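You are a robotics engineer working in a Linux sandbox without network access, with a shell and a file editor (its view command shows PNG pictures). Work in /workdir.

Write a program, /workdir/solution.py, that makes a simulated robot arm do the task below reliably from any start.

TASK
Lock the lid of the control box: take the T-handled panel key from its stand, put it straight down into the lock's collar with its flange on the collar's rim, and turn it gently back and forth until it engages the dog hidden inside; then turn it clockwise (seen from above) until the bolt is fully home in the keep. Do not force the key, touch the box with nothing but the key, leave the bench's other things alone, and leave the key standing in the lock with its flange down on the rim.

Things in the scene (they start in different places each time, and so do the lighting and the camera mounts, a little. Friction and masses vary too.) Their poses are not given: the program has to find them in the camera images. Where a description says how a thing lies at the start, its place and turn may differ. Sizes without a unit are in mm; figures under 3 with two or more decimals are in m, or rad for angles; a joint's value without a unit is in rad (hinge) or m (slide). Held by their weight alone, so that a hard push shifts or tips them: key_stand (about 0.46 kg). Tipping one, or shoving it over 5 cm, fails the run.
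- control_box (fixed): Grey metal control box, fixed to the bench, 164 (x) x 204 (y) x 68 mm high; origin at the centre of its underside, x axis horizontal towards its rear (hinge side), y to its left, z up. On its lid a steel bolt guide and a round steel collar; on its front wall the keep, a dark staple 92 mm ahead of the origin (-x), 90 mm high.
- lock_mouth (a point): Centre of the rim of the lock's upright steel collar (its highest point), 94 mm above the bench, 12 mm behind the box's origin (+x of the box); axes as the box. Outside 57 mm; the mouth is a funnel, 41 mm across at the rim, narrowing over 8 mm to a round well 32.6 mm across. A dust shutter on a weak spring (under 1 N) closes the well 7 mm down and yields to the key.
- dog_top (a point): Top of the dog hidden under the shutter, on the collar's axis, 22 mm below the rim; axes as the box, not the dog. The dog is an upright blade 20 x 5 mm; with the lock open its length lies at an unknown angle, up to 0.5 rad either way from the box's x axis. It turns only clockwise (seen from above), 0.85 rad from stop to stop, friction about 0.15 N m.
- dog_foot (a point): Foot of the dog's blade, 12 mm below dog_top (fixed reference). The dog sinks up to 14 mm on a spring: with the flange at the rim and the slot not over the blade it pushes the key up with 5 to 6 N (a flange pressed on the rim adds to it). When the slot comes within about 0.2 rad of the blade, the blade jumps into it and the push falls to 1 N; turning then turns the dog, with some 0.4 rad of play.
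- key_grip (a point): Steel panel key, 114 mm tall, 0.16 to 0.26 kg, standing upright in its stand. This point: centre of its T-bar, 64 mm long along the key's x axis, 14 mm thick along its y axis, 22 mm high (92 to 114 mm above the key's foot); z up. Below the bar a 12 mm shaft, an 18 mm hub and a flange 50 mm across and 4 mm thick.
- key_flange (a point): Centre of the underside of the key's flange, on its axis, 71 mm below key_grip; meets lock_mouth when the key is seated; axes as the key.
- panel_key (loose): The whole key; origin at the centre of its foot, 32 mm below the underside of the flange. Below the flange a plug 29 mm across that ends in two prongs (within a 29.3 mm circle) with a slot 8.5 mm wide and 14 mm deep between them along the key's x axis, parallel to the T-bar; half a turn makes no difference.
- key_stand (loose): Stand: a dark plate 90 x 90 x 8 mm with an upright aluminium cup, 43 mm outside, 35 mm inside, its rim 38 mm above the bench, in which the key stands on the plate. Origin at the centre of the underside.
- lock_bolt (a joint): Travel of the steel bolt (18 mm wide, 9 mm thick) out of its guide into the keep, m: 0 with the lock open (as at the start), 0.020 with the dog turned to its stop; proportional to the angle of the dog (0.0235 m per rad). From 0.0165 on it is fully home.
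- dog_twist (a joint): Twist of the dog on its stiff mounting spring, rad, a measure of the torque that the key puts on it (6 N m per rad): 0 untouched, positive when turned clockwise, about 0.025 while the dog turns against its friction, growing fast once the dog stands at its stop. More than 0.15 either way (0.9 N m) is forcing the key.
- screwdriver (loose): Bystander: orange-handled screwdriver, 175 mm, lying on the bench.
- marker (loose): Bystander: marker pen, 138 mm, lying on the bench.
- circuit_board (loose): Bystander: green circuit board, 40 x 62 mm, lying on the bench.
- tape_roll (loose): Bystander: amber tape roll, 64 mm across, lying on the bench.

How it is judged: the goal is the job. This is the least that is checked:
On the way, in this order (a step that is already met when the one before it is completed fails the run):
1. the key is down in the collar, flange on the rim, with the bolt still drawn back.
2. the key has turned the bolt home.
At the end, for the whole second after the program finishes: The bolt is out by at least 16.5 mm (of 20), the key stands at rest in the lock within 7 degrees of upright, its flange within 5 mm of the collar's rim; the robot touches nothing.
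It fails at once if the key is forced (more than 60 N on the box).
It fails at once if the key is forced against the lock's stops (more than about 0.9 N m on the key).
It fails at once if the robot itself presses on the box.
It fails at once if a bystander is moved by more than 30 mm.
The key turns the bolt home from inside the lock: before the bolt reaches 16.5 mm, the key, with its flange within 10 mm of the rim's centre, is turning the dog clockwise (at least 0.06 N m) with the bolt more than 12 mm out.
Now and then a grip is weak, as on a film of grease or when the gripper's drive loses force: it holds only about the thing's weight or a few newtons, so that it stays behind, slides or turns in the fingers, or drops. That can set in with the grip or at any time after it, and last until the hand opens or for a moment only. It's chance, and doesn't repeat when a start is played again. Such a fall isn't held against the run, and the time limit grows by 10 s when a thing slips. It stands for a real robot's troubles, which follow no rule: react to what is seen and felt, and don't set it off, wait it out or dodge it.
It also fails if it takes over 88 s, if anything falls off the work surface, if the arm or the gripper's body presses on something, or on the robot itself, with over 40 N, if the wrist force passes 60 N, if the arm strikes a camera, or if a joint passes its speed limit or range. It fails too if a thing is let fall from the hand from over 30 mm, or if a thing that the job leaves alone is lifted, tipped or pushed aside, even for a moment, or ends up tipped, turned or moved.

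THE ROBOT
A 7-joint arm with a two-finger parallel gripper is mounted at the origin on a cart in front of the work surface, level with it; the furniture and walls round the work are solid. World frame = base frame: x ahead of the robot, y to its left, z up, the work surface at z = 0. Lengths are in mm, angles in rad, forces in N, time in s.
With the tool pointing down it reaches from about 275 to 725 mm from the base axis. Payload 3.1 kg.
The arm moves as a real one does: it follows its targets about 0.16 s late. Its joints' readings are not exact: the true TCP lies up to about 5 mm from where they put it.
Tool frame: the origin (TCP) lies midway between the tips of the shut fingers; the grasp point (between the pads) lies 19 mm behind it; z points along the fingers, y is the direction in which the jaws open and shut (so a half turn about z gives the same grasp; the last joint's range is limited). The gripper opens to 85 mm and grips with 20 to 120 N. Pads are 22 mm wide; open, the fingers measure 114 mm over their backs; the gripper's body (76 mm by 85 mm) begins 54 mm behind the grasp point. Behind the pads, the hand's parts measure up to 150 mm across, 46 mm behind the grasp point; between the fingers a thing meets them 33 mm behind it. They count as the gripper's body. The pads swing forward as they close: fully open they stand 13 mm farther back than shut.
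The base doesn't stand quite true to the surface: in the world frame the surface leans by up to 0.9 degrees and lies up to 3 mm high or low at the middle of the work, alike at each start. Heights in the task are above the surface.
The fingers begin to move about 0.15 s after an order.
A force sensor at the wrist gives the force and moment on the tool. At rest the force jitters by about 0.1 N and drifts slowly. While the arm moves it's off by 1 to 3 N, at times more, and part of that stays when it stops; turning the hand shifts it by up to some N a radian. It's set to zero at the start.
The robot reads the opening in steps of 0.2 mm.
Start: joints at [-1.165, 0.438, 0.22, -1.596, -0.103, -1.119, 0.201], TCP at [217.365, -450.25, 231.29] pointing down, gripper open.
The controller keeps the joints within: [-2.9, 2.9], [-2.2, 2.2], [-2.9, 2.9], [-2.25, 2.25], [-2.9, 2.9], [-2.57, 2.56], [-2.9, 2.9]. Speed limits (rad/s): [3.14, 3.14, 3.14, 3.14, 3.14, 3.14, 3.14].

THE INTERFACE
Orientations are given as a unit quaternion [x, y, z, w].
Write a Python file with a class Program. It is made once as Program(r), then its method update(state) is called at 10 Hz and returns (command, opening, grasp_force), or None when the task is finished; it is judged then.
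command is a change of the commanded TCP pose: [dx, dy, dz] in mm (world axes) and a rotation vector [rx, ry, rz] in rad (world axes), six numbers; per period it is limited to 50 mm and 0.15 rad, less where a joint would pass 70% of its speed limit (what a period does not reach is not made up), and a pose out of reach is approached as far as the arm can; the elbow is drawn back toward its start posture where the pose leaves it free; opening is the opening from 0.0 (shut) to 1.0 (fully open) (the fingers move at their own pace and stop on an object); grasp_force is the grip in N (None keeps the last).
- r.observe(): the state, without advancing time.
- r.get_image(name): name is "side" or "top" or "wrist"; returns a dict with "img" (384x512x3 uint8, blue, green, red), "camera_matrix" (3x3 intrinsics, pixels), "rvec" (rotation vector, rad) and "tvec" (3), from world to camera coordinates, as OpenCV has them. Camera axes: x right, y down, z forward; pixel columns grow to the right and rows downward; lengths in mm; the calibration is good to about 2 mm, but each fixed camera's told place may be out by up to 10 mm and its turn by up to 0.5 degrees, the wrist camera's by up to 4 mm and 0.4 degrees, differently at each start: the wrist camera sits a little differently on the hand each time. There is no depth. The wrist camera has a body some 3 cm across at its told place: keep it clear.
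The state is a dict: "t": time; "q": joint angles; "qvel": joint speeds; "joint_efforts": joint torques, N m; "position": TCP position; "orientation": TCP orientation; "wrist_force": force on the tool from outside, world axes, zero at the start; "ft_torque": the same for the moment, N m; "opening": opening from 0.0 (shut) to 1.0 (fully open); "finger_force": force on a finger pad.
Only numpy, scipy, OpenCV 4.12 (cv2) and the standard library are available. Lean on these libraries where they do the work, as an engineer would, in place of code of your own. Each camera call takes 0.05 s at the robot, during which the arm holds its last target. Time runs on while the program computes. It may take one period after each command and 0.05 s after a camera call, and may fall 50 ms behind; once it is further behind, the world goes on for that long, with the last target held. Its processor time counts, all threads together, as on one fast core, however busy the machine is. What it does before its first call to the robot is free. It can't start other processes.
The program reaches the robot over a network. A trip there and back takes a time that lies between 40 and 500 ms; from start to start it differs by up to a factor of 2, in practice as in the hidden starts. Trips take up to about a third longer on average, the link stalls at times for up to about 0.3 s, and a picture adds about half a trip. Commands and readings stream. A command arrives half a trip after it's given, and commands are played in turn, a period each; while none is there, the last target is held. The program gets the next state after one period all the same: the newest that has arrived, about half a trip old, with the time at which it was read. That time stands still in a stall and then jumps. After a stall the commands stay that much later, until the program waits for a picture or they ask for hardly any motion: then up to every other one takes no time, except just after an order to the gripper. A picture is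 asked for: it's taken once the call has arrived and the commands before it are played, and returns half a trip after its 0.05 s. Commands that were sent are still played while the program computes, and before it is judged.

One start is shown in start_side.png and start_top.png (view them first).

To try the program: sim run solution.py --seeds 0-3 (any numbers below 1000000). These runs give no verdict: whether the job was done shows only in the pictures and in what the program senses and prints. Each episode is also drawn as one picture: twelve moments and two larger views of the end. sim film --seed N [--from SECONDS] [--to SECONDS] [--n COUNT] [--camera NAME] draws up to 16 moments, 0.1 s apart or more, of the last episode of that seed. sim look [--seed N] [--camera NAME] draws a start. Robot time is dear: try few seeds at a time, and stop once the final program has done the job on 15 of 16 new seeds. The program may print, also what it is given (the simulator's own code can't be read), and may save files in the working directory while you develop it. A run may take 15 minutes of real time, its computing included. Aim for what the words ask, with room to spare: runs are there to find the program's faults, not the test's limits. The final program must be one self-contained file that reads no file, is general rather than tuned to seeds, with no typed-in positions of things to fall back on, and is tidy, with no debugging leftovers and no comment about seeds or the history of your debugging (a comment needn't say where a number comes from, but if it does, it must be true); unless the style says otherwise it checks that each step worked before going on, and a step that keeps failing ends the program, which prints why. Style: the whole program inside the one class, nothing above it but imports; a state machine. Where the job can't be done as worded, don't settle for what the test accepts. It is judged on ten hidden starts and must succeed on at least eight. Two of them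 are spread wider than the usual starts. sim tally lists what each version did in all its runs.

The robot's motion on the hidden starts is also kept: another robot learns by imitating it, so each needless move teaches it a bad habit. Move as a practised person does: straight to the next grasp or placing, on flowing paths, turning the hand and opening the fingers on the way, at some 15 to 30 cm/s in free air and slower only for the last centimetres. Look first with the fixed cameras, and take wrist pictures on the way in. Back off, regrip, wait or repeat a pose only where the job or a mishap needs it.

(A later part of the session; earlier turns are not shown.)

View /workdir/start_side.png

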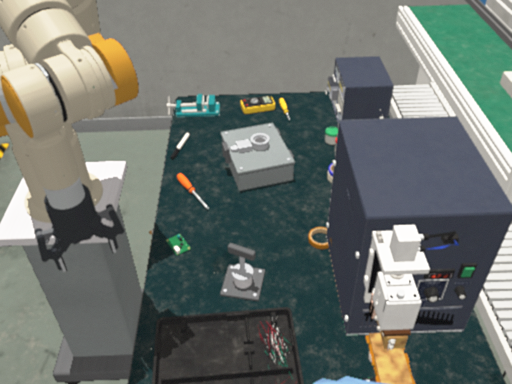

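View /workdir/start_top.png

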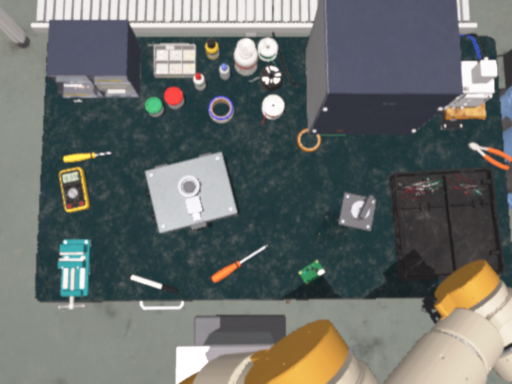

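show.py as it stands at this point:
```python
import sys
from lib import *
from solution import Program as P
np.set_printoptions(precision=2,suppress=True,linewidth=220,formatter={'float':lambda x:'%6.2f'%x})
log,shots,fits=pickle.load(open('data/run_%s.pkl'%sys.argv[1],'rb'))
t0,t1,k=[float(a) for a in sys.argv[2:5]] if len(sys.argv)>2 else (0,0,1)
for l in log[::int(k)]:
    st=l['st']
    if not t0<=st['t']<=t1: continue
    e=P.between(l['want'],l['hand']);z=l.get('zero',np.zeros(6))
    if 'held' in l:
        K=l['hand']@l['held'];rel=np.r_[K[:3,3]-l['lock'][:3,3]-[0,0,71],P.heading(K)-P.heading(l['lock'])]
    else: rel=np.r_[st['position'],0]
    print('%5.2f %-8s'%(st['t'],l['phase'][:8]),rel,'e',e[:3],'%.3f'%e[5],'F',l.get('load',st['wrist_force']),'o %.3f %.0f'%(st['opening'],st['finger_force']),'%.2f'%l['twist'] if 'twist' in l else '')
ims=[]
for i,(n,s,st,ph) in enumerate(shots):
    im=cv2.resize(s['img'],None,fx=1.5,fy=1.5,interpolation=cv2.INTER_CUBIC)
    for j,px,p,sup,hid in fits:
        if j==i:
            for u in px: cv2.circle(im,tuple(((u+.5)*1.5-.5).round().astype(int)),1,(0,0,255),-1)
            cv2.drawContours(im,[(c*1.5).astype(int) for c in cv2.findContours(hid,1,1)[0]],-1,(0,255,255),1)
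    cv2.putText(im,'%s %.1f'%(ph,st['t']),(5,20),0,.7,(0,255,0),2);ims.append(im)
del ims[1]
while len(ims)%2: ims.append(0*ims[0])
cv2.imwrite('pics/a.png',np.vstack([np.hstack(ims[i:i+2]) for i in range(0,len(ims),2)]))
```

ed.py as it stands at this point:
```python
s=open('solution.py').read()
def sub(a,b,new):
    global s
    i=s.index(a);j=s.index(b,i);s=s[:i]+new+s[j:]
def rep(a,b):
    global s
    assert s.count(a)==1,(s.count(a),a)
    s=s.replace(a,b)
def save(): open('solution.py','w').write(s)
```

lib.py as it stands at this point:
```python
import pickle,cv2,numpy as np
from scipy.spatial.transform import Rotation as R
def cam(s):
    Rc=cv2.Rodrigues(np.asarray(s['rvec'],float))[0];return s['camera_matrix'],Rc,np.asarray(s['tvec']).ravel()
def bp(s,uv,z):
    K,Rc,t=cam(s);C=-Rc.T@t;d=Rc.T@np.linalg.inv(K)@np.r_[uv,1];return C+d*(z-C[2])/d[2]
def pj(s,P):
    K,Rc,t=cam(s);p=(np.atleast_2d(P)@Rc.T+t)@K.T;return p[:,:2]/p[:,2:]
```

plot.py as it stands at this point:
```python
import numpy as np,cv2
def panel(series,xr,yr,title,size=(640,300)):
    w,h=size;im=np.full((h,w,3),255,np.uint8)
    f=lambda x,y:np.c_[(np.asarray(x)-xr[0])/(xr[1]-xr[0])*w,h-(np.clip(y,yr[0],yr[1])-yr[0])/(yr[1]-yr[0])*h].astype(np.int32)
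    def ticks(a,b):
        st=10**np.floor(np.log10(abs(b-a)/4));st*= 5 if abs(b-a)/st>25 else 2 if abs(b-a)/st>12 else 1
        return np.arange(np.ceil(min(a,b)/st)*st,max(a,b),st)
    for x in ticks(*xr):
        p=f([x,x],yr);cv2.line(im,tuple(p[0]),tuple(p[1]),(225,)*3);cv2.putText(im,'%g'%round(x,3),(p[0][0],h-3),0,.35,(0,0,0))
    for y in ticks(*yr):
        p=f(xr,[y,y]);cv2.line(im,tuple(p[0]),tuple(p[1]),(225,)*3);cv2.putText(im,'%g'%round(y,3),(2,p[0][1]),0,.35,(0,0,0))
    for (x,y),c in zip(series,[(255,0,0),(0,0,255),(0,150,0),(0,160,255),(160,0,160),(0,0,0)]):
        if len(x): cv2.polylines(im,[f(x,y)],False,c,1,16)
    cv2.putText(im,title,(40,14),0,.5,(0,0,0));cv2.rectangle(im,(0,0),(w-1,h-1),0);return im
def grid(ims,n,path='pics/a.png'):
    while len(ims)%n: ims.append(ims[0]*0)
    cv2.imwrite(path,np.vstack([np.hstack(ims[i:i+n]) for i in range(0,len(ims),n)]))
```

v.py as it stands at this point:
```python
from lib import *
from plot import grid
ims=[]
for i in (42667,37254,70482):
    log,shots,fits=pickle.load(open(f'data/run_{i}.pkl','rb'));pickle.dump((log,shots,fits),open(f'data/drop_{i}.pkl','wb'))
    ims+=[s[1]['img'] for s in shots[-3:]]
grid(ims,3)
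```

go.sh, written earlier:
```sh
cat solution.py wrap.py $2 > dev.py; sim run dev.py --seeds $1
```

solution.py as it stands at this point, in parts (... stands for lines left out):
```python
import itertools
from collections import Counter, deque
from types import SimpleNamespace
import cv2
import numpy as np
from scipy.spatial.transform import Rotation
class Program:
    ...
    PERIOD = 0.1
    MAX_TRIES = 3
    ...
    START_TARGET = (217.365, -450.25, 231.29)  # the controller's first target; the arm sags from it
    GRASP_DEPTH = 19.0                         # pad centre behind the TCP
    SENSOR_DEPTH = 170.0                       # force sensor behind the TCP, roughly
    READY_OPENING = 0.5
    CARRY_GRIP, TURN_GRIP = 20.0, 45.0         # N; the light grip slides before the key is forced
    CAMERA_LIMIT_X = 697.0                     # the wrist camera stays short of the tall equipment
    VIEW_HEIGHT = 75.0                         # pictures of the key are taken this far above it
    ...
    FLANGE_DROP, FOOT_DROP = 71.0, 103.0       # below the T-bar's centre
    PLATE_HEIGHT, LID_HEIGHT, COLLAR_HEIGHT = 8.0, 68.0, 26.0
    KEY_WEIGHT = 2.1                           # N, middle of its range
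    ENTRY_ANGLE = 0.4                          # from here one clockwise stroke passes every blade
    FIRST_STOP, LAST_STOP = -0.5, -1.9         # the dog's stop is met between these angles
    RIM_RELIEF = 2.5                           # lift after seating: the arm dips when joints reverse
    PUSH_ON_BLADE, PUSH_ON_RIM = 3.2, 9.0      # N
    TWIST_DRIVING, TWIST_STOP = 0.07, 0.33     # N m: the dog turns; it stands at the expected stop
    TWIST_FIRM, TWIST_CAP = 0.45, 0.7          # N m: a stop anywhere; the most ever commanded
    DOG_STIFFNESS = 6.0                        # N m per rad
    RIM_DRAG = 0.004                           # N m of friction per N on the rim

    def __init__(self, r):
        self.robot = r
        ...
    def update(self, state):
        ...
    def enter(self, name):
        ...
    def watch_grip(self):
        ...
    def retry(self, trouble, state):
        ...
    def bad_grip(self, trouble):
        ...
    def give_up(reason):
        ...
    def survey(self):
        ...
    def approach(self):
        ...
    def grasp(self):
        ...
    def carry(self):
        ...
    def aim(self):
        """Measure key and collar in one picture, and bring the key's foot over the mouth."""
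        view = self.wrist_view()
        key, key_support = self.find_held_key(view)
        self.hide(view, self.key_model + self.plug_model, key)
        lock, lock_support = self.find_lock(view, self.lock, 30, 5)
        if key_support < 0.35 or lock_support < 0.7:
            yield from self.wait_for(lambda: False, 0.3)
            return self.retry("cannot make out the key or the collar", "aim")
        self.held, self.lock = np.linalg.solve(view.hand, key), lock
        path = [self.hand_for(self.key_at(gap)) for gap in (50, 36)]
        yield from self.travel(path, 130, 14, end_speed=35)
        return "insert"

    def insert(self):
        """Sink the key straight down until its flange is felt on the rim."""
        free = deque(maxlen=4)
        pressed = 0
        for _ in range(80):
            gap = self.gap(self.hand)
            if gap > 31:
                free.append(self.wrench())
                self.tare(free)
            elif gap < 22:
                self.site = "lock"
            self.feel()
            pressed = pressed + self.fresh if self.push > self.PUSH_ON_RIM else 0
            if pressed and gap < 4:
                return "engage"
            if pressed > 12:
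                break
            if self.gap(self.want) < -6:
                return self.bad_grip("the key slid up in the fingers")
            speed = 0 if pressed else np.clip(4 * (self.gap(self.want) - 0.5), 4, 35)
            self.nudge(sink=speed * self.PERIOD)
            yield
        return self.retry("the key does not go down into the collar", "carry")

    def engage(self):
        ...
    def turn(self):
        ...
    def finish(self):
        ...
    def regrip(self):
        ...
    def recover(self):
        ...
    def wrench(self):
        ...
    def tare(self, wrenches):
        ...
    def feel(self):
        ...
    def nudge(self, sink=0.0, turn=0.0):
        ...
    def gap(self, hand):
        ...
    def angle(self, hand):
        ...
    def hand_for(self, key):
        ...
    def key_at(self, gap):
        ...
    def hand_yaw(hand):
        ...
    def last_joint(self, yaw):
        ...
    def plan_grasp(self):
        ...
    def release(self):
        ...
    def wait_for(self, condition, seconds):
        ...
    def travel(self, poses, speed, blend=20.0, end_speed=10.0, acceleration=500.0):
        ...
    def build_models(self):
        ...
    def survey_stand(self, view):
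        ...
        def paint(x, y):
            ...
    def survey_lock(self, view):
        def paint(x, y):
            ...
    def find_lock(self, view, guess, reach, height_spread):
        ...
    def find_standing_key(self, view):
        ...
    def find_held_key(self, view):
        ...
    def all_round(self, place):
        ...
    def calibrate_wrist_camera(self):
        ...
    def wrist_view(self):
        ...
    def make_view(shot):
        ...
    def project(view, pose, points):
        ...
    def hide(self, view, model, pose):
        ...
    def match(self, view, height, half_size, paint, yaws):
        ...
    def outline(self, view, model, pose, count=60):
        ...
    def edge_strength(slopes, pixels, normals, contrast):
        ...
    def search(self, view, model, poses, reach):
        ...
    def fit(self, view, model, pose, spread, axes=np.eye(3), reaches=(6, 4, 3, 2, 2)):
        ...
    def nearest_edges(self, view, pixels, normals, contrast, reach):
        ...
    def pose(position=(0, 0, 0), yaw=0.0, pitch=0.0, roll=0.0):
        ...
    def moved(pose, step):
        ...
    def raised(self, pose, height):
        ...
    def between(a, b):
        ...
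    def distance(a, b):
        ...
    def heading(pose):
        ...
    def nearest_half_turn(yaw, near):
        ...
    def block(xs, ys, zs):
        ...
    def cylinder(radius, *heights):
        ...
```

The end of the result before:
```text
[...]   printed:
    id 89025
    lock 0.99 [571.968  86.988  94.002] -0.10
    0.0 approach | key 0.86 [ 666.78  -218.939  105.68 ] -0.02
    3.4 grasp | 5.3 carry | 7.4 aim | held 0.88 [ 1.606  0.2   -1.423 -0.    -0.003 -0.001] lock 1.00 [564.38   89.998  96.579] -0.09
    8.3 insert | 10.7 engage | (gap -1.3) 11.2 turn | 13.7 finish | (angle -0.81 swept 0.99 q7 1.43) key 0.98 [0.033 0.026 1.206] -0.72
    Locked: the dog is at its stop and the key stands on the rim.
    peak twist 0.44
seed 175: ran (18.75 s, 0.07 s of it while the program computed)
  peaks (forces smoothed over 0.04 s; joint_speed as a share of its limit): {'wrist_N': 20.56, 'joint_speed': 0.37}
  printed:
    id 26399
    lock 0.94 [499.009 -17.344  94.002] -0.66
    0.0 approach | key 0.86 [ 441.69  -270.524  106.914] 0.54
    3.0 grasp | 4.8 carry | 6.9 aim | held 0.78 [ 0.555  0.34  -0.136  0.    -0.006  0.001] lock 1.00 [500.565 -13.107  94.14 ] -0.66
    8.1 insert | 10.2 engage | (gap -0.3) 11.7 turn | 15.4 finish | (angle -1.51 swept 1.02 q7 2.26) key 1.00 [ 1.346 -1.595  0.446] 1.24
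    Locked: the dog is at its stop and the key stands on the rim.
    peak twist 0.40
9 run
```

```bash
cd /workdir; sim film --seed 7 --from 7.9 --to 9.2 --n 12 --camera wrist; python3 - <<'E'
import pickle,numpy as np
f=open('/workdir/data/part_63782.pkl','rb');L=[]
try:
    while 1:L+=pickle.load(f)
except EOFError:pass
for l in L[-18:]:print(l['st']['t'],l['phase'],l['st']['position'].round(1),l['want'][:3,3].round(1),l['st']['wrist_force'].round(1),l['st']['ft_torque'].round(2))
E
ls -t pics | head -1; python3 show.py 37254 8.9 12.6 2
```

```text
picture: /workdir/pics/part_1_7.png
7.1917 carry [616.8  60.  207.1] [623.4 110.7 203. ] [-2.   0.9 -2.2] [0.06 0.06 0.03]
7.2917 carry [619.1  77.  207. ] [624.2 116.6 203. ] [-1.4  1.  -1.5] [0.07 0.07 0.03]
7.3833 carry [620.9  89.8 205.8] [624.6 119.6 203. ] [-1.7  1.9 -2.8] [0.07 0.05 0.03]
7.4833 aim [622.1 101.1 204.2] [625.6 124.5 202.7] [-2.   1.  -3.2] [0.06 0.09 0.03]
7.8333 aim [624.5 119.  203. ] [627.6 134.3 202. ] [-2.   1.3 -2.6] [0.07 0.07 0.04]
7.925 aim [624.6 118.8 203.1] [630.2 147.  201.2] [-2.3  0.7 -2.6] [0.02 0.05 0.01]
8.0333 aim [625.3 120.3 203.1] [632.2 156.8 197.5] [-2.1 -0.5 -2.4] [-0.06  0.07  0.02]
8.1417 aim [627.1 127.9 202.9] [632.7 159.  190.1] [-2.4  0.7  0.1] [-0.02  0.04  0.03]
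8.2333 aim [629.2 138.4 202.3] [632.7 159.  186.5] [-0.8  0.4  0.3] [-0.06 -0.01  0.03]
8.3417 insert [631.2 151.3 199.7] [632.7 159.  183. ] [-1.   1.1  0.8] [ 0.15 -0.05  0.01]
8.4417 insert [632.6 157.9 197.4] [632.7 159.  183.1] [-2.1  4.2 29.6] [0.47 0.06 0.03]
8.525 insert [635.1 162.1 196. ] [632.7 159.  183.3] [-1.5  7.1 44.5] [ 0.84  0.   -0.01]
8.6333 insert [638.1 164.1 194.8] [632.7 159.  183.6] [ 0.3  7.6 55.2] [ 0.96 -0.23  0.02]
8.7333 insert [640.2 164.2 193.9] [632.7 159.  183.6] [ 3.3  7.9 55.3] [ 1.18 -1.11  0.11]
8.8417 insert [640.7 164.2 193.6] [632.7 159.  180.1] [ 4.4  9.3 54. ] [ 1.56 -1.29  0.07]
8.9417 insert [640.6 164.2 193.6] [632.7 159.  176.6] [ 4.   9.7 54.2] [ 1.6  -1.27  0.08]
9.0333 insert [640.6 163.7 193.5] [632.7 159.  173.1] [ 4.4  9.7 54.9] [ 1.53 -1.37  0.09]
9.1333 insert [641.2 163.5 193.4] [632.7 159.  169.6] [ 5.4  9.3 57.1] [ 1.45 -1.48  0.09]
part_1_7.png
 8.95 approach [581.65  45.95 228.83   0.00] e [ 20.69  29.25   0.49] 0.008 F [ -1.34  -1.11   0.55] o 0.499 0 
10.22 grasp    [560.98  16.72 228.35   0.00] e [ -8.46  -4.37  11.54] -0.006 F [ -1.06  -1.68  -0.10] o 0.499 0 
10.43 grasp    [561.72  16.72 228.35   0.00] e [-20.46 -10.97  38.56] -0.014 F [ -1.07  -1.26  -0.07] o 0.499 0 
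10.62 grasp    [569.58  16.20 216.60   0.00] e [-13.69 -12.05  50.20] -0.017 F [ -1.16  -2.39   0.10] o 0.499 0 
10.82 grasp    [581.58  26.54 188.47   0.00] e [ -1.70  -1.72  34.23] -0.004 F [ -1.05  -1.01  -0.93] o 0.499 0 
11.01 grasp    [584.08  29.84 168.33   0.00] e [  0.81   1.59  15.37] 0.001 F [ -1.43  -1.59  -0.25] o 0.499 0 
11.22 grasp    [583.45  28.60 155.64   0.00] e [  0.18   0.34   2.68] -0.000 F [ -1.02  -2.00  -0.56] o 0.499 0 
11.43 grasp    [583.74  28.33 153.68   0.00] e [  0.47   0.07   0.72] -0.001 F [ -1.18  -1.69   0.13] o 0.494 0 
11.61 grasp    [583.62  27.99 153.36   0.00] e [  0.35  -0.26   0.39] -0.001 F [ -1.30  -1.55   1.23] o 0.184 1 
11.82 carry    [-16.64 -40.93   5.62   0.41] e [  0.35  -0.42 -14.63] -0.001 F [ -1.29  -0.94   3.85] o 0.160 25 
12.02 carry    [-16.70 -40.95   5.59   0.41] e [  0.29  -0.43 -38.80] 0.001 F [ -0.85  -1.07   5.49] o 0.160 26 
12.20 carry    [-21.30 -41.78  10.62   0.41] e [ -3.45  -0.35 -46.27] 0.005 F [ -1.54  -2.36  -3.00] o 0.160 24 
12.42 aim      [-19.89 -38.64  40.53   0.41] e [  0.31   0.18 -14.86] 0.013 F [ -0.37  -1.35  -0.62] o 0.160 24
```

```bash
cd /workdir; python3 - <<'E'
from ed import *
rep('''        self.held, self.lock = np.linalg.solve(view.hand, key), lock
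''','''        self.held, self.lock = np.linalg.solve(view.hand, key), lock
        self.tare([self.wrench()])
''')
rep('''            if gap > 31:
                free''','''            if gap > 31 and abs(self.wrench()[0] - self.zero[0]) < 4:
                free''')
rep('''            if pressed > 12:
                break
''','''            if pressed > 12:
                break
            if self.push > self.PUSH_HARD:
                self.want[2, 3] = max(self.want[2, 3], self.hand[2, 3])
''')
rep('''    TWIST_DRIVING, TWIST_STOP''','''    PUSH_HARD = 20.0                           # N: the target is taken back to where the hand is
    TWIST_DRIVING, TWIST_STOP''')
save()
E
echo "{63782:('aim',1,4)}" > plan.txt; sh go.sh 7 slip.py | grep -v -e drawn -e '^    GRIP';  sh go.sh 200-211 | grep -v -e drawn -e printed -e '^    lock' -e Locked
```

```text
seed 7: stopped at 12.67 s: the force at the wrist passed 60 N (12.67 s, 0.07 s of it while the program computed)
  peaks (forces smoothed over 0.04 s; joint_speed as a share of its limit): {'wrist_N': 60.21, 'joint_speed': 0.15}
  printed:
    id 63782
    lock 0.98 [635.161 165.043  94.002] -0.17
    0.0 approach | key 0.75 [ 572.193 -274.05   106.288] 0.26
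    3.1 grasp | 5.0 carry | 7.5 aim | held 0.66 [ 0.626  0.277  1.261  0.    -0.005  0.001] lock 1.00 [633.399 159.07   96.377] -0.17
    [loosen at 7.8]
    8.3 insert | GRIP 8.4417 insert 0.191 20.0
1 run
seed 200: ran (19.25 s, 0.07 s of it while the program computed)
  peaks (forces smoothed over 0.04 s; joint_speed as a share of its limit): {'wrist_N': 17.72, 'joint_speed': 0.18}
    id 79677
    0.0 approach | key 0.75 [ 567.094 -261.55   105.935] -0.71
    3.1 grasp | 5.0 carry | 7.6 aim | held 0.60 [-0.908  0.718 -0.941  0.    -0.005  0.003] lock 1.00 [527.782 112.683  96.135] -0.04
    8.6 insert | 10.6 engage | (gap -0.4) 11.9 turn | 15.7 finish | (angle -1.38 swept 1.00 q7 1.78) key 1.00 [ 1.781 -0.541  1.092] -1.13
    peak twist 0.39
seed 201: ran (17.44 s, 0.09 s of it while the program computed)
  peaks (forces smoothed over 0.04 s; joint_speed as a share of its limit): {'wrist_N': 11.18, 'joint_speed': 0.19}
    id 70158
    0.0 approach | key 0.89 [ 506.856 -199.513  106.468] -0.45
    2.9 grasp | 4.7 carry | 6.6 aim | held 0.60 [ 0.018  0.641 -0.489  0.    -0.004  0.002] lock 1.00 [637.532 -16.568  93.46 ] -0.05
    7.6 insert | 9.7 engage | (gap -1.0) 10.4 turn | 14.3 finish | (angle -1.19 swept 1.00 q7 1.43) key 1.00 [0.677 0.366 0.841] -1.00
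    peak twist 0.40
seed 202: ran (16.86 s, 0.07 s of it while the program computed)
  peaks (forces smoothed over 0.04 s; joint_speed as a share of its limit): {'wrist_N': 23.3, 'joint_speed': 0.18}
    id 72642
    0.0 approach | key 0.70 [ 535.906 -159.913  108.111] 0.26
    3.3 grasp | 5.2 carry | 7.2 aim | held 0.75 [ 0.378  0.268 -0.2    0.    -0.005 -0.001] lock 0.97 [466.796 103.39   95.257] 0.01
    8.1 insert | 10.0 engage | (gap 0.0) 10.7 turn | 13.7 finish | (angle -0.91 swept 1.04 q7 1.25) key 1.00 [0.831 0.107 1.225] -0.69
    peak twist 0.41
seed 203: ran (18.96 s, 0.07 s of it while the program computed)
  peaks (forces smoothed over 0.04 s; joint_speed as a share of its limit): {'wrist_N': 17.62, 'joint_speed': 0.2}
    id 47210
    0.0 approach | key 0.74 [ 611.64  -152.717  108.733] 0.26
    3.4 grasp | 5.2 carry | 7.1 aim | held 0.64 [-0.625  0.211  0.725  0.001 -0.004  0.002] lock 1.00 [498.511  75.935  95.408] 0.11
    7.9 insert | 9.9 engage | (gap -0.8) 11.0 turn | 15.4 finish | (angle -1.30 swept 1.05 q7 1.48) key 1.00 [ 1.332 -1.77   0.751] -0.94
    peak twist 0.37
seed 204: ran (19.11 s, 0.07 s of it while the program computed)
  peaks (forces smoothed over 0.04 s; joint_speed as a share of its limit): {'wrist_N': 15.51, 'joint_speed': 0.18}
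    id 56278
    0.0 approach | key 0.88 [ 612.9   -184.552  107.493] -0.35
    3.2 grasp | 5.1 carry | 7.3 aim | held 0.70 [-0.195  0.083 -0.291  0.001 -0.004  0.003] lock 1.00 [639.446 139.671  95.996] 0.00
    8.2 insert | 10.1 engage | (gap -0.3) 11.7 turn | 15.8 finish | (angle -1.47 swept 1.03 q7 1.90) key 1.00 [ 1.86  -0.489  1.37 ] -1.20
    peak twist 0.38
seed 205: ran (18.59 s, 0.1 s of it while the program computed)
  peaks (forces smoothed over 0.04 s; joint_speed as a share of its limit): {'wrist_N': 14.96, 'joint_speed': 0.27}
    id 29108
    0.0 approach | key 0.73 [ 483.122 -205.517  107.882] 0.40
    3.1 grasp | 5.0 carry | 7.1 aim | held 0.90 [ 0.531  0.118  0.046  0.001 -0.006  0.002] lock 0.94 [609.822  87.753  95.126] -0.46
    8.0 insert | 10.0 engage | (gap 0.1) 11.8 turn | 15.3 finish | (angle -1.66 swept 1.04 q7 2.44) key 1.00 [ 1.462 -1.268  0.837] 1.30
    peak twist 0.37
seed 206: ran (18.56 s, 0.26 s of it while the program computed)
  peaks (forces smoothed over 0.04 s; joint_speed as a share of its limit): {'wrist_N': 16.11, 'joint_speed': 0.18}
    id 68658
    0.0 approach | key 0.76 [ 570.678 -270.625  106.594] 0.18
    3.3 grasp | 5.2 carry | 7.7 aim | held 0.57 [ 0.346  0.05   0.53   0.002 -0.002  0.002] lock 1.00 [606.253 143.326  95.902] 0.32
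    8.8 insert | 11.0 engage | (gap -0.6) 11.8 turn | 15.0 finish | (angle -0.89 swept 1.01 q7 1.00) key 1.00 [ 0.611 -0.197  1.186] -0.35
    peak twist 0.40
seed 207: ran (20.89 s, 0.08 s of it while the program computed)
  peaks (forces smoothed over 0.04 s; joint_speed as a share of its limit): {'wrist_N': 21.28, 'joint_speed': 0.19}
    id 36800
    0.0 approach | key 0.84 [ 446.971 -206.44   107.71 ] -0.25
    2.7 grasp | 4.6 carry | GRIP 5.2167 carry 0.162 8.6
    GRIP 5.425 carry 0.005 0.0
    5.4 recover | Trying again: the key slipped out of the fingers
    5.4 approach | key 0.75 [ 446.678 -207.799  107.478] -0.25
    6.2 grasp | 8.0 carry | 10.4 aim | held 0.63 [ 0.283  0.426 -2.078  0.002 -0.003  0.006] lock 1.00 [585.334  95.679  95.658] 0.37
    11.3 insert | 12.9 engage | (gap 1.3) 14.4 turn | 17.6 finish | (angle -1.42 swept 1.00 q7 1.38) key 1.00 [ 0.026 -0.601  1.151] -0.88
    peak twist 0.40
seed 208: ran (18.81 s, 0.06 s of it while the program computed)
  peaks (forces smoothed over 0.04 s; joint_speed as a share of its limit): {'wrist_N': 20.52, 'joint_speed': 0.21}
    id 51888
    0.0 approach | key 0.79 [ 603.995 -274.37   106.82 ] 1.02
    3.6 grasp | 5.5 carry | 8.1 aim | held 0.79 [ 0.163  0.162  0.207 -0.    -0.003  0.002] lock 0.98 [531.757 161.862  96.733] 0.24
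    9.0 insert | 11.4 engage | (gap -0.5) 12.3 turn | 15.3 finish | (angle -0.81 swept 1.05 q7 1.04) key 1.00 [ 0.945 -0.521  0.523] -0.31
    peak twist 0.37
seed 209: ran (18.19 s, 0.1 s of it while the program computed)
  peaks (forces smoothed over 0.04 s; joint_speed as a share of its limit): {'wrist_N': 17.89, 'joint_speed': 0.18}
    id 39604
    0.0 approach | key 0.90 [ 477.792 -348.383  105.733] 0.27
    2.8 grasp | 4.7 carry | 7.6 aim | held 0.67 [-2.52   0.139  2.984  0.    -0.    -0.002] lock 1.00 [640.998 166.081  96.764] 0.11
    8.8 insert | 10.6 engage | (gap 1.1) 11.3 turn | 14.8 finish | (angle -1.01 swept 1.02 q7 1.37) key 1.00 [0.364 0.281 0.431] -0.63
    peak twist 0.40
seed 210: ran (17.19 s, 0.08 s of it while the program computed)
  peaks (forces smoothed over 0.04 s; joint_speed as a share of its limit): {'wrist_N': 19.89, 'joint_speed': 0.19}
    id 76999
    0.0 approach | key 0.92 [ 492.582 -162.543  108.366] -0.43
    3.2 grasp | 5.1 carry | 6.9 aim | held 0.83 [-0.809  0.866 -1.464 -0.001 -0.005  0.003] lock 1.00 [565.697  59.198  95.318] -0.19
    8.1 insert | 9.8 engage | (gap 0.8) 11.0 turn | 14.1 finish | (angle -1.27 swept 1.01 q7 1.72) key 1.00 [ 0.452 -0.217  0.956] -1.25
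    peak twist 0.42
seed 211: ran (19.15 s, 0.11 s of it while the program computed)
  peaks (forces smoothed over 0.04 s; joint_speed as a share of its limit): {'wrist_N': 35.48, 'joint_speed': 0.2}
    id 59086
    0.0 approach | key 0.89 [ 407.152 -239.779  106.825] -0.89
    2.5 grasp | 4.6 carry | 7.1 aim | held 0.60 [-0.924  0.75  -3.156  0.    -0.002  0.001] lock 1.00 [605.769   2.307  93.832] 0.17
    8.1 insert | 9.8 engage | (gap 2.6) 10.9 turn | 15.4 finish | (angle -1.16 swept 0.99 q7 1.20) key 1.00 [-0.303  0.121  1.634] -0.80
    peak twist 0.39
12 run
```

```bash
cd /workdir; cat > v.py <<'E'
from lib import *
from plot import grid
ims=[]
for i in (59086,39604,68658,79677,70158,76999):
    log,shots,fits=pickle.load(open(f'data/run_{i}.pkl','rb'))
    j=[k for k,s in enumerate(shots) if s[3]=='aim'][0];px=[f for f in fits if f[0]==j][0][1];c=np.array([220,160])
    im=cv2.resize(shots[j][1]['img'][c[1]:c[1]+224,c[0]:c[0]+160],None,fx=4,fy=4,interpolation=cv2.INTER_CUBIC)
    for u in px:cv2.circle(im,tuple(((u-c+.5)*4-.5).round().astype(int)),1,(0,0,255),-1)
    ims.append(im)
grid(ims,3)
f=open('/workdir/data/part_63782.pkl','rb');L=[]
try:
    while 1:L+=pickle.load(f)
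except EOFError:pass
for l in L[-46::2]:print(l['st']['t'],l['phase'],l['st']['position'].round(1),l['want'][:3,3].round(1),l['st']['wrist_force'].round(1),round(l['st']['opening'],3),round(l['st']['finger_force']))
E
python3 v.py; sim film --seed 7 --from 7.9 --to 12.6 --n 12 --camera wrist
```

View /workdir/pics/a.png

```text
7.4 carry [621.   90.8 205.6] [624.6 119.6 203. ] [-1.9  1.2 -3.5] 0.16 25
7.8333 aim [624.5 118.9 203. ] [627.5 134.3 201.7] [-2.   1.3 -2.7] 0.16 25
8.0333 aim [625.3 120.3 203.1] [632.  156.9 196.9] [-2.1 -0.5 -2.5] 0.16 25
8.2333 aim [629.1 138.3 201.9] [632.4 159.2 185.6] [-0.3 -1.   1.4] 0.189 1
8.4417 insert [633.  157.6 197.7] [632.4 159.2 198.3] [-3.   3.7 34.2] 0.191 20
8.6333 insert [636.8 164.  195.6] [632.4 159.2 200.3] [-2.2  7.3 59.3] 0.191 38
8.8417 insert [635.1 160.5 197. ] [632.4 159.2 201.4] [-2.1  1.4 22.5] 0.191 23
9.0333 insert [633.8 159.6 197.6] [632.4 159.2 201.6] [-1.6  0.5  9.8] 0.189 20
9.2333 insert [632.7 161.  197.7] [632.4 159.2 194.6] [-1.2  0.9  3.1] 0.187 19
9.4417 insert [631.7 159.8 198.4] [632.4 159.2 187.6] [-2.2  0.7 -1.2] 0.184 18
9.6333 insert [634.2 159.5 197.7] [632.4 159.2 184.2] [-1.9  2.8 10.6] 0.182 19
9.8333 insert [637.1 159.8 196.7] [632.4 159.2 197.7] [-0.7  3.1 25.6] 0.182 22
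10.0333 insert [638.5 160.  196.1] [632.4 159.2 198.8] [ 1.4  4.4 34.4] 0.182 24
10.2083 insert [634.6 157.5 197.4] [632.4 159.2 199. ] [-0.5  1.4 10.5] 0.182 19
10.425 insert [633.5 157.4 197.8] [632.4 159.2 192. ] [-0.1  0.8  4.7] 0.182 19
10.6333 insert [632.4 159.  197.8] [632.4 159.2 185. ] [-1.5  1.2  3.8] 0.177 19
10.8083 insert [634.1 160.1 197.4] [632.4 159.2 178. ] [-2.1  1.2  6.2] 0.177 20
11.0333 insert [639.  160.5 195.3] [632.4 159.2 197.3] [ 3.5  3.5 37.7] 0.177 25
11.2333 insert [641.1 161.3 194.1] [632.6 159.2 199. ] [ 5.2  5.8 49.1] 0.177 30
11.3667 insert [636.  158.1 195.9] [632.8 159.2 199.4] [ 2.7  0.8 14.7] 0.177 21
11.6333 insert [633.1 158.4 196.7] [632.8 159.2 195.9] [1. 0. 5.] 0.175 19
11.8333 insert [632.4 158.6 196.9] [632.8 159.2 188.9] [0.4 0.3 3.3] 0.175 19
12.0417 insert [631.6 159.5 197.3] [632.8 159.2 181.9] [-1.4  0.9 -1.4] 0.172 18
picture: /workdir/pics/part_2_7.png
```

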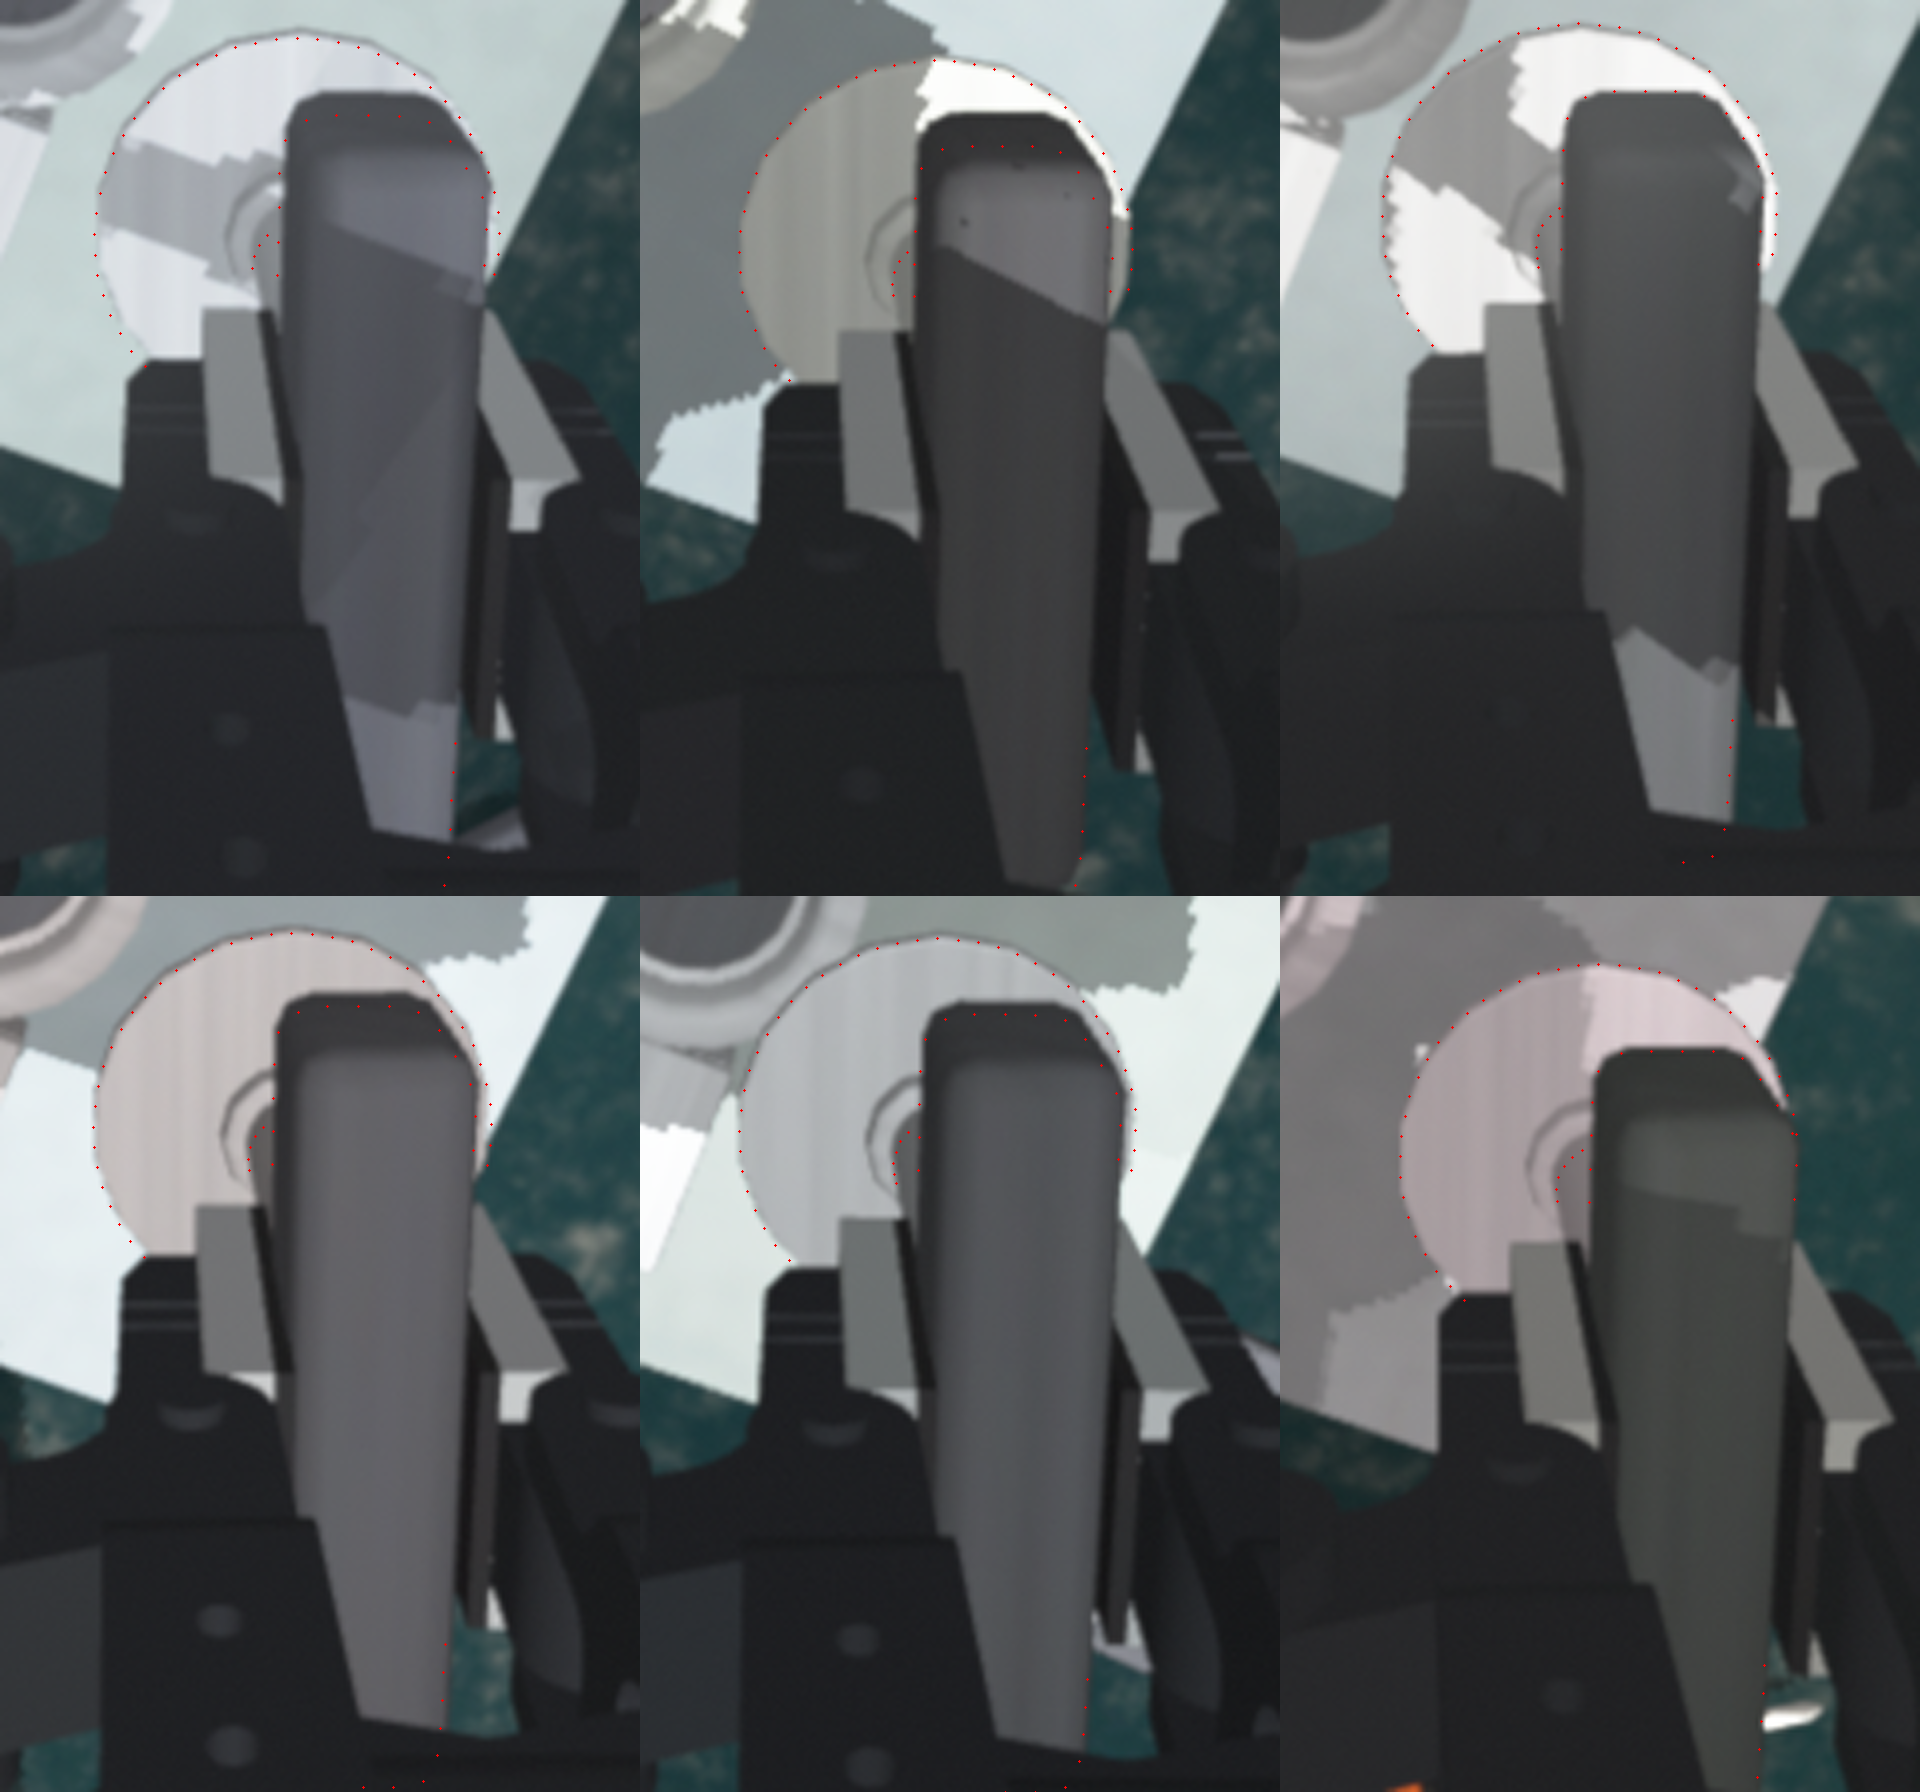

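```bash
cd /workdir; cat > k.py <<'E'
from lib import *
from solution import Program
import glob
np.set_printoptions(precision=2,suppress=True,linewidth=200)
class Rb:
    def get_image(s,n): return s.shot
rb=Rb();P=Program(rb)
def view(shots,k):
    rb.shot=shots[k][1];st=P.state=shots[k][2];P.hand=P.pose(st['position']);P.hand[:3,:3]=R.from_quat(st['orientation']).as_matrix()
    return P.calibrate_wrist_camera() if k==1 else P.wrist_view()
def runs():
  for f in sorted(glob.glob('data/run_*.pkl')):
    log,shots,fits=pickle.load(open(f,'rb'));ph=[s[3] for s in shots]
    if ph!=['survey']*3+['approach','aim','finish'] or 'key' not in log[0]: continue
    view(shots,1);yield f[9:14],log,shots,fits
if __name__=='__main__':
  rows=[]
  for n,log,shots,fits in runs():
    v=view(shots,3);st,k0=[f[2] for f in fits if f[0]==3]
    zs=st[2,3]+(103 if st[2,3]>-100 and abs(k0[2,3]-st[2,3]-103)<4 else 111)
    kb,sb=P.fit(v,P.bar_model,P.pose([*k0[:2,3],zs],P.heading(k0)),[5,5,.5,.001,.001,.2],reaches=(4,3,2,2))
    c=[l for l in log if l['phase']=='carry'][0];H=c['hand'];e=[l for l in log if l['phase']=='engage'][0]
    kb=P.pose(kb[:3,3],P.nearest_half_turn(P.heading(kb),P.hand_yaw(H)))
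    h0=c['held'];hb=np.linalg.solve(H,kb)
    v=view(shots,4);ex=v.hand@hb;ax=v.hand[:3,:3];o=[]
    kk,s1=P.fit(v,P.bar_model,ex,[5,1,.1,.001,.001,.001],ax,reaches=(6,4,2,2));o+=[*(np.linalg.solve(v.hand,kk)-hb)[:2,3]]
    P.hide(v,P.bar_model,kk)
    kk,s2=P.fit(v,P.key_model[2:],ex,[5,1,.1,.001,.001,.001],ax,reaches=(6,4,2,2));o+=[*(np.linalg.solve(v.hand,kk)-hb)[:2,3]]
    gap=lambda h:(e['hand']@h)[2,3]-71-e['lock'][2,3]
    r=[*(hb-h0)[:3,3],sb,*o,s1,s2,gap(h0),gap(hb),gap(e['held']),P.hand_yaw(H),np.arccos(-H[2,2])];rows.append(r);print(n,np.array(r))
  print(np.mean(rows,0));print(np.std(rows,0))
E
python3 k.py
```

```text
23319 [-0.41  0.19  1.11  0.8   0.23 -0.09 -1.07  0.26  1.    1.    1.16 -0.01  0.05  0.31  0.18]
25055 [-0.72  0.21  1.35  0.93  0.87  0.02  0.1  -0.06  0.73  0.79 -0.46 -1.81 -0.52  0.77  0.  ]
25467 [-0.44  0.41  1.52  0.87  0.11  0.21 -0.83 -0.11  0.95  0.77 -0.92 -2.44  0.   -0.25  0.  ]
26399 [-0.54  0.32  1.29  0.85  0.93  0.27  0.13  0.03  0.91  0.91 -0.42 -1.71 -0.28  0.54  0.  ]
29108 [-0.45  0.17  0.87  0.98  1.03  0.14  0.23 -0.16  0.87  0.97  0.15 -0.73  0.1   0.4   0.  ]
32326 [-1.08  0.3   1.6   0.82  0.56  0.28  0.13 -0.06  0.86  0.97 -1.33 -2.94 -0.87  0.72  0.  ]
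39604 [-0.51  0.11  1.17  0.9   1.45 -0.24 -1.54  0.15  0.92  0.78  4.09  2.93  1.11  0.27  0.  ]
43595 [ 0.12 -0.05  0.08  0.85  0.11  0.84 -1.74  0.69  1.    0.83 -0.97 -1.06 -0.43 -1.31  0.  ]
47210 [-0.39  0.23  0.87  0.8  -0.19  0.12 -0.87  0.26  0.77  0.82 -0.1  -0.96 -0.82  0.26  0.  ]
49380 [-0.45  0.24  0.95  0.82  1.08  0.09  1.01 -0.44  0.86  0.82 -0.46 -1.41  0.16  0.63  0.  ]
49595 [-0.38  0.32  1.1   0.82 -0.55 -0.07 -1.23 -0.14  0.9   0.97  0.05 -1.05 -0.76  0.31  0.  ]
51888 [-0.59  0.14  0.67  0.95  0.71  0.11  0.35  0.17  0.81  0.87 -0.27 -0.94 -0.47  1.02  0.  ]
56278 [-0.18  0.12  0.56  0.97  0.82  0.23 -0.65 -0.12  0.83  1.   -0.62 -1.18 -0.33 -0.35  0.  ]
59086 [-0.01  0.05  0.25  0.88  0.29  1.43 -1.73  0.89  0.83  0.68 -0.57 -0.83  2.58 -0.89  0.  ]
61059 [-0.4   0.18  1.27  0.82  1.25  0.41  0.87  0.31  0.7   0.93 -1.34 -2.61 -1.82  1.44  0.  ]
63782 [-0.31  0.11  0.94  0.93  1.09  0.12 -0.16 -0.09  0.61  0.84 -0.41 -1.36 -2.67  0.26  0.  ]
68658 [-0.44  0.2   1.08  0.9   0.68  0.07 -0.35  0.27  0.86  0.57 -0.08 -1.16 -0.61  0.19  0.  ]
70158 [-0.07  0.11  0.39  0.85  1.05  0.84 -0.51  0.61  0.79  0.93 -1.49 -1.89 -1.   -0.45  0.  ]
72642 [-0.39  0.14  0.86  0.9   1.11  0.27  0.1   0.12  0.76  0.93 -0.16 -1.02  0.04  0.26  0.  ]
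76999 [-0.21  0.33  1.15  0.92 -0.96  1.09 -1.84  0.62  0.8   0.81 -0.67 -1.82  0.79 -0.43  0.  ]
79677 [ 0.13  0.16 -0.07  0.92  0.04  0.93 -1.62  0.59  0.74  0.93 -1.37 -1.31 -0.43 -0.71  0.  ]
86327 [-0.37  0.35  1.65  0.85 -0.28  0.03 -1.34 -0.33  0.8   0.91 -1.11 -2.79 -1.25  0.21  0.12]
89025 [ 0.16  0.07 -0.26  0.82  1.23  0.27 -0.   -0.    1.    0.   -3.13 -2.83 -1.29 -0.02  0.3 ]
[-0.34  0.19  0.89  0.88  0.55  0.32 -0.55  0.15  0.84  0.83 -0.45 -1.34 -0.38  0.14  0.03]
[0.28 0.11 0.51 0.05 0.63 0.41 0.84 0.34 0.1  0.2  1.25 1.18 1.01 0.62 0.07]
```

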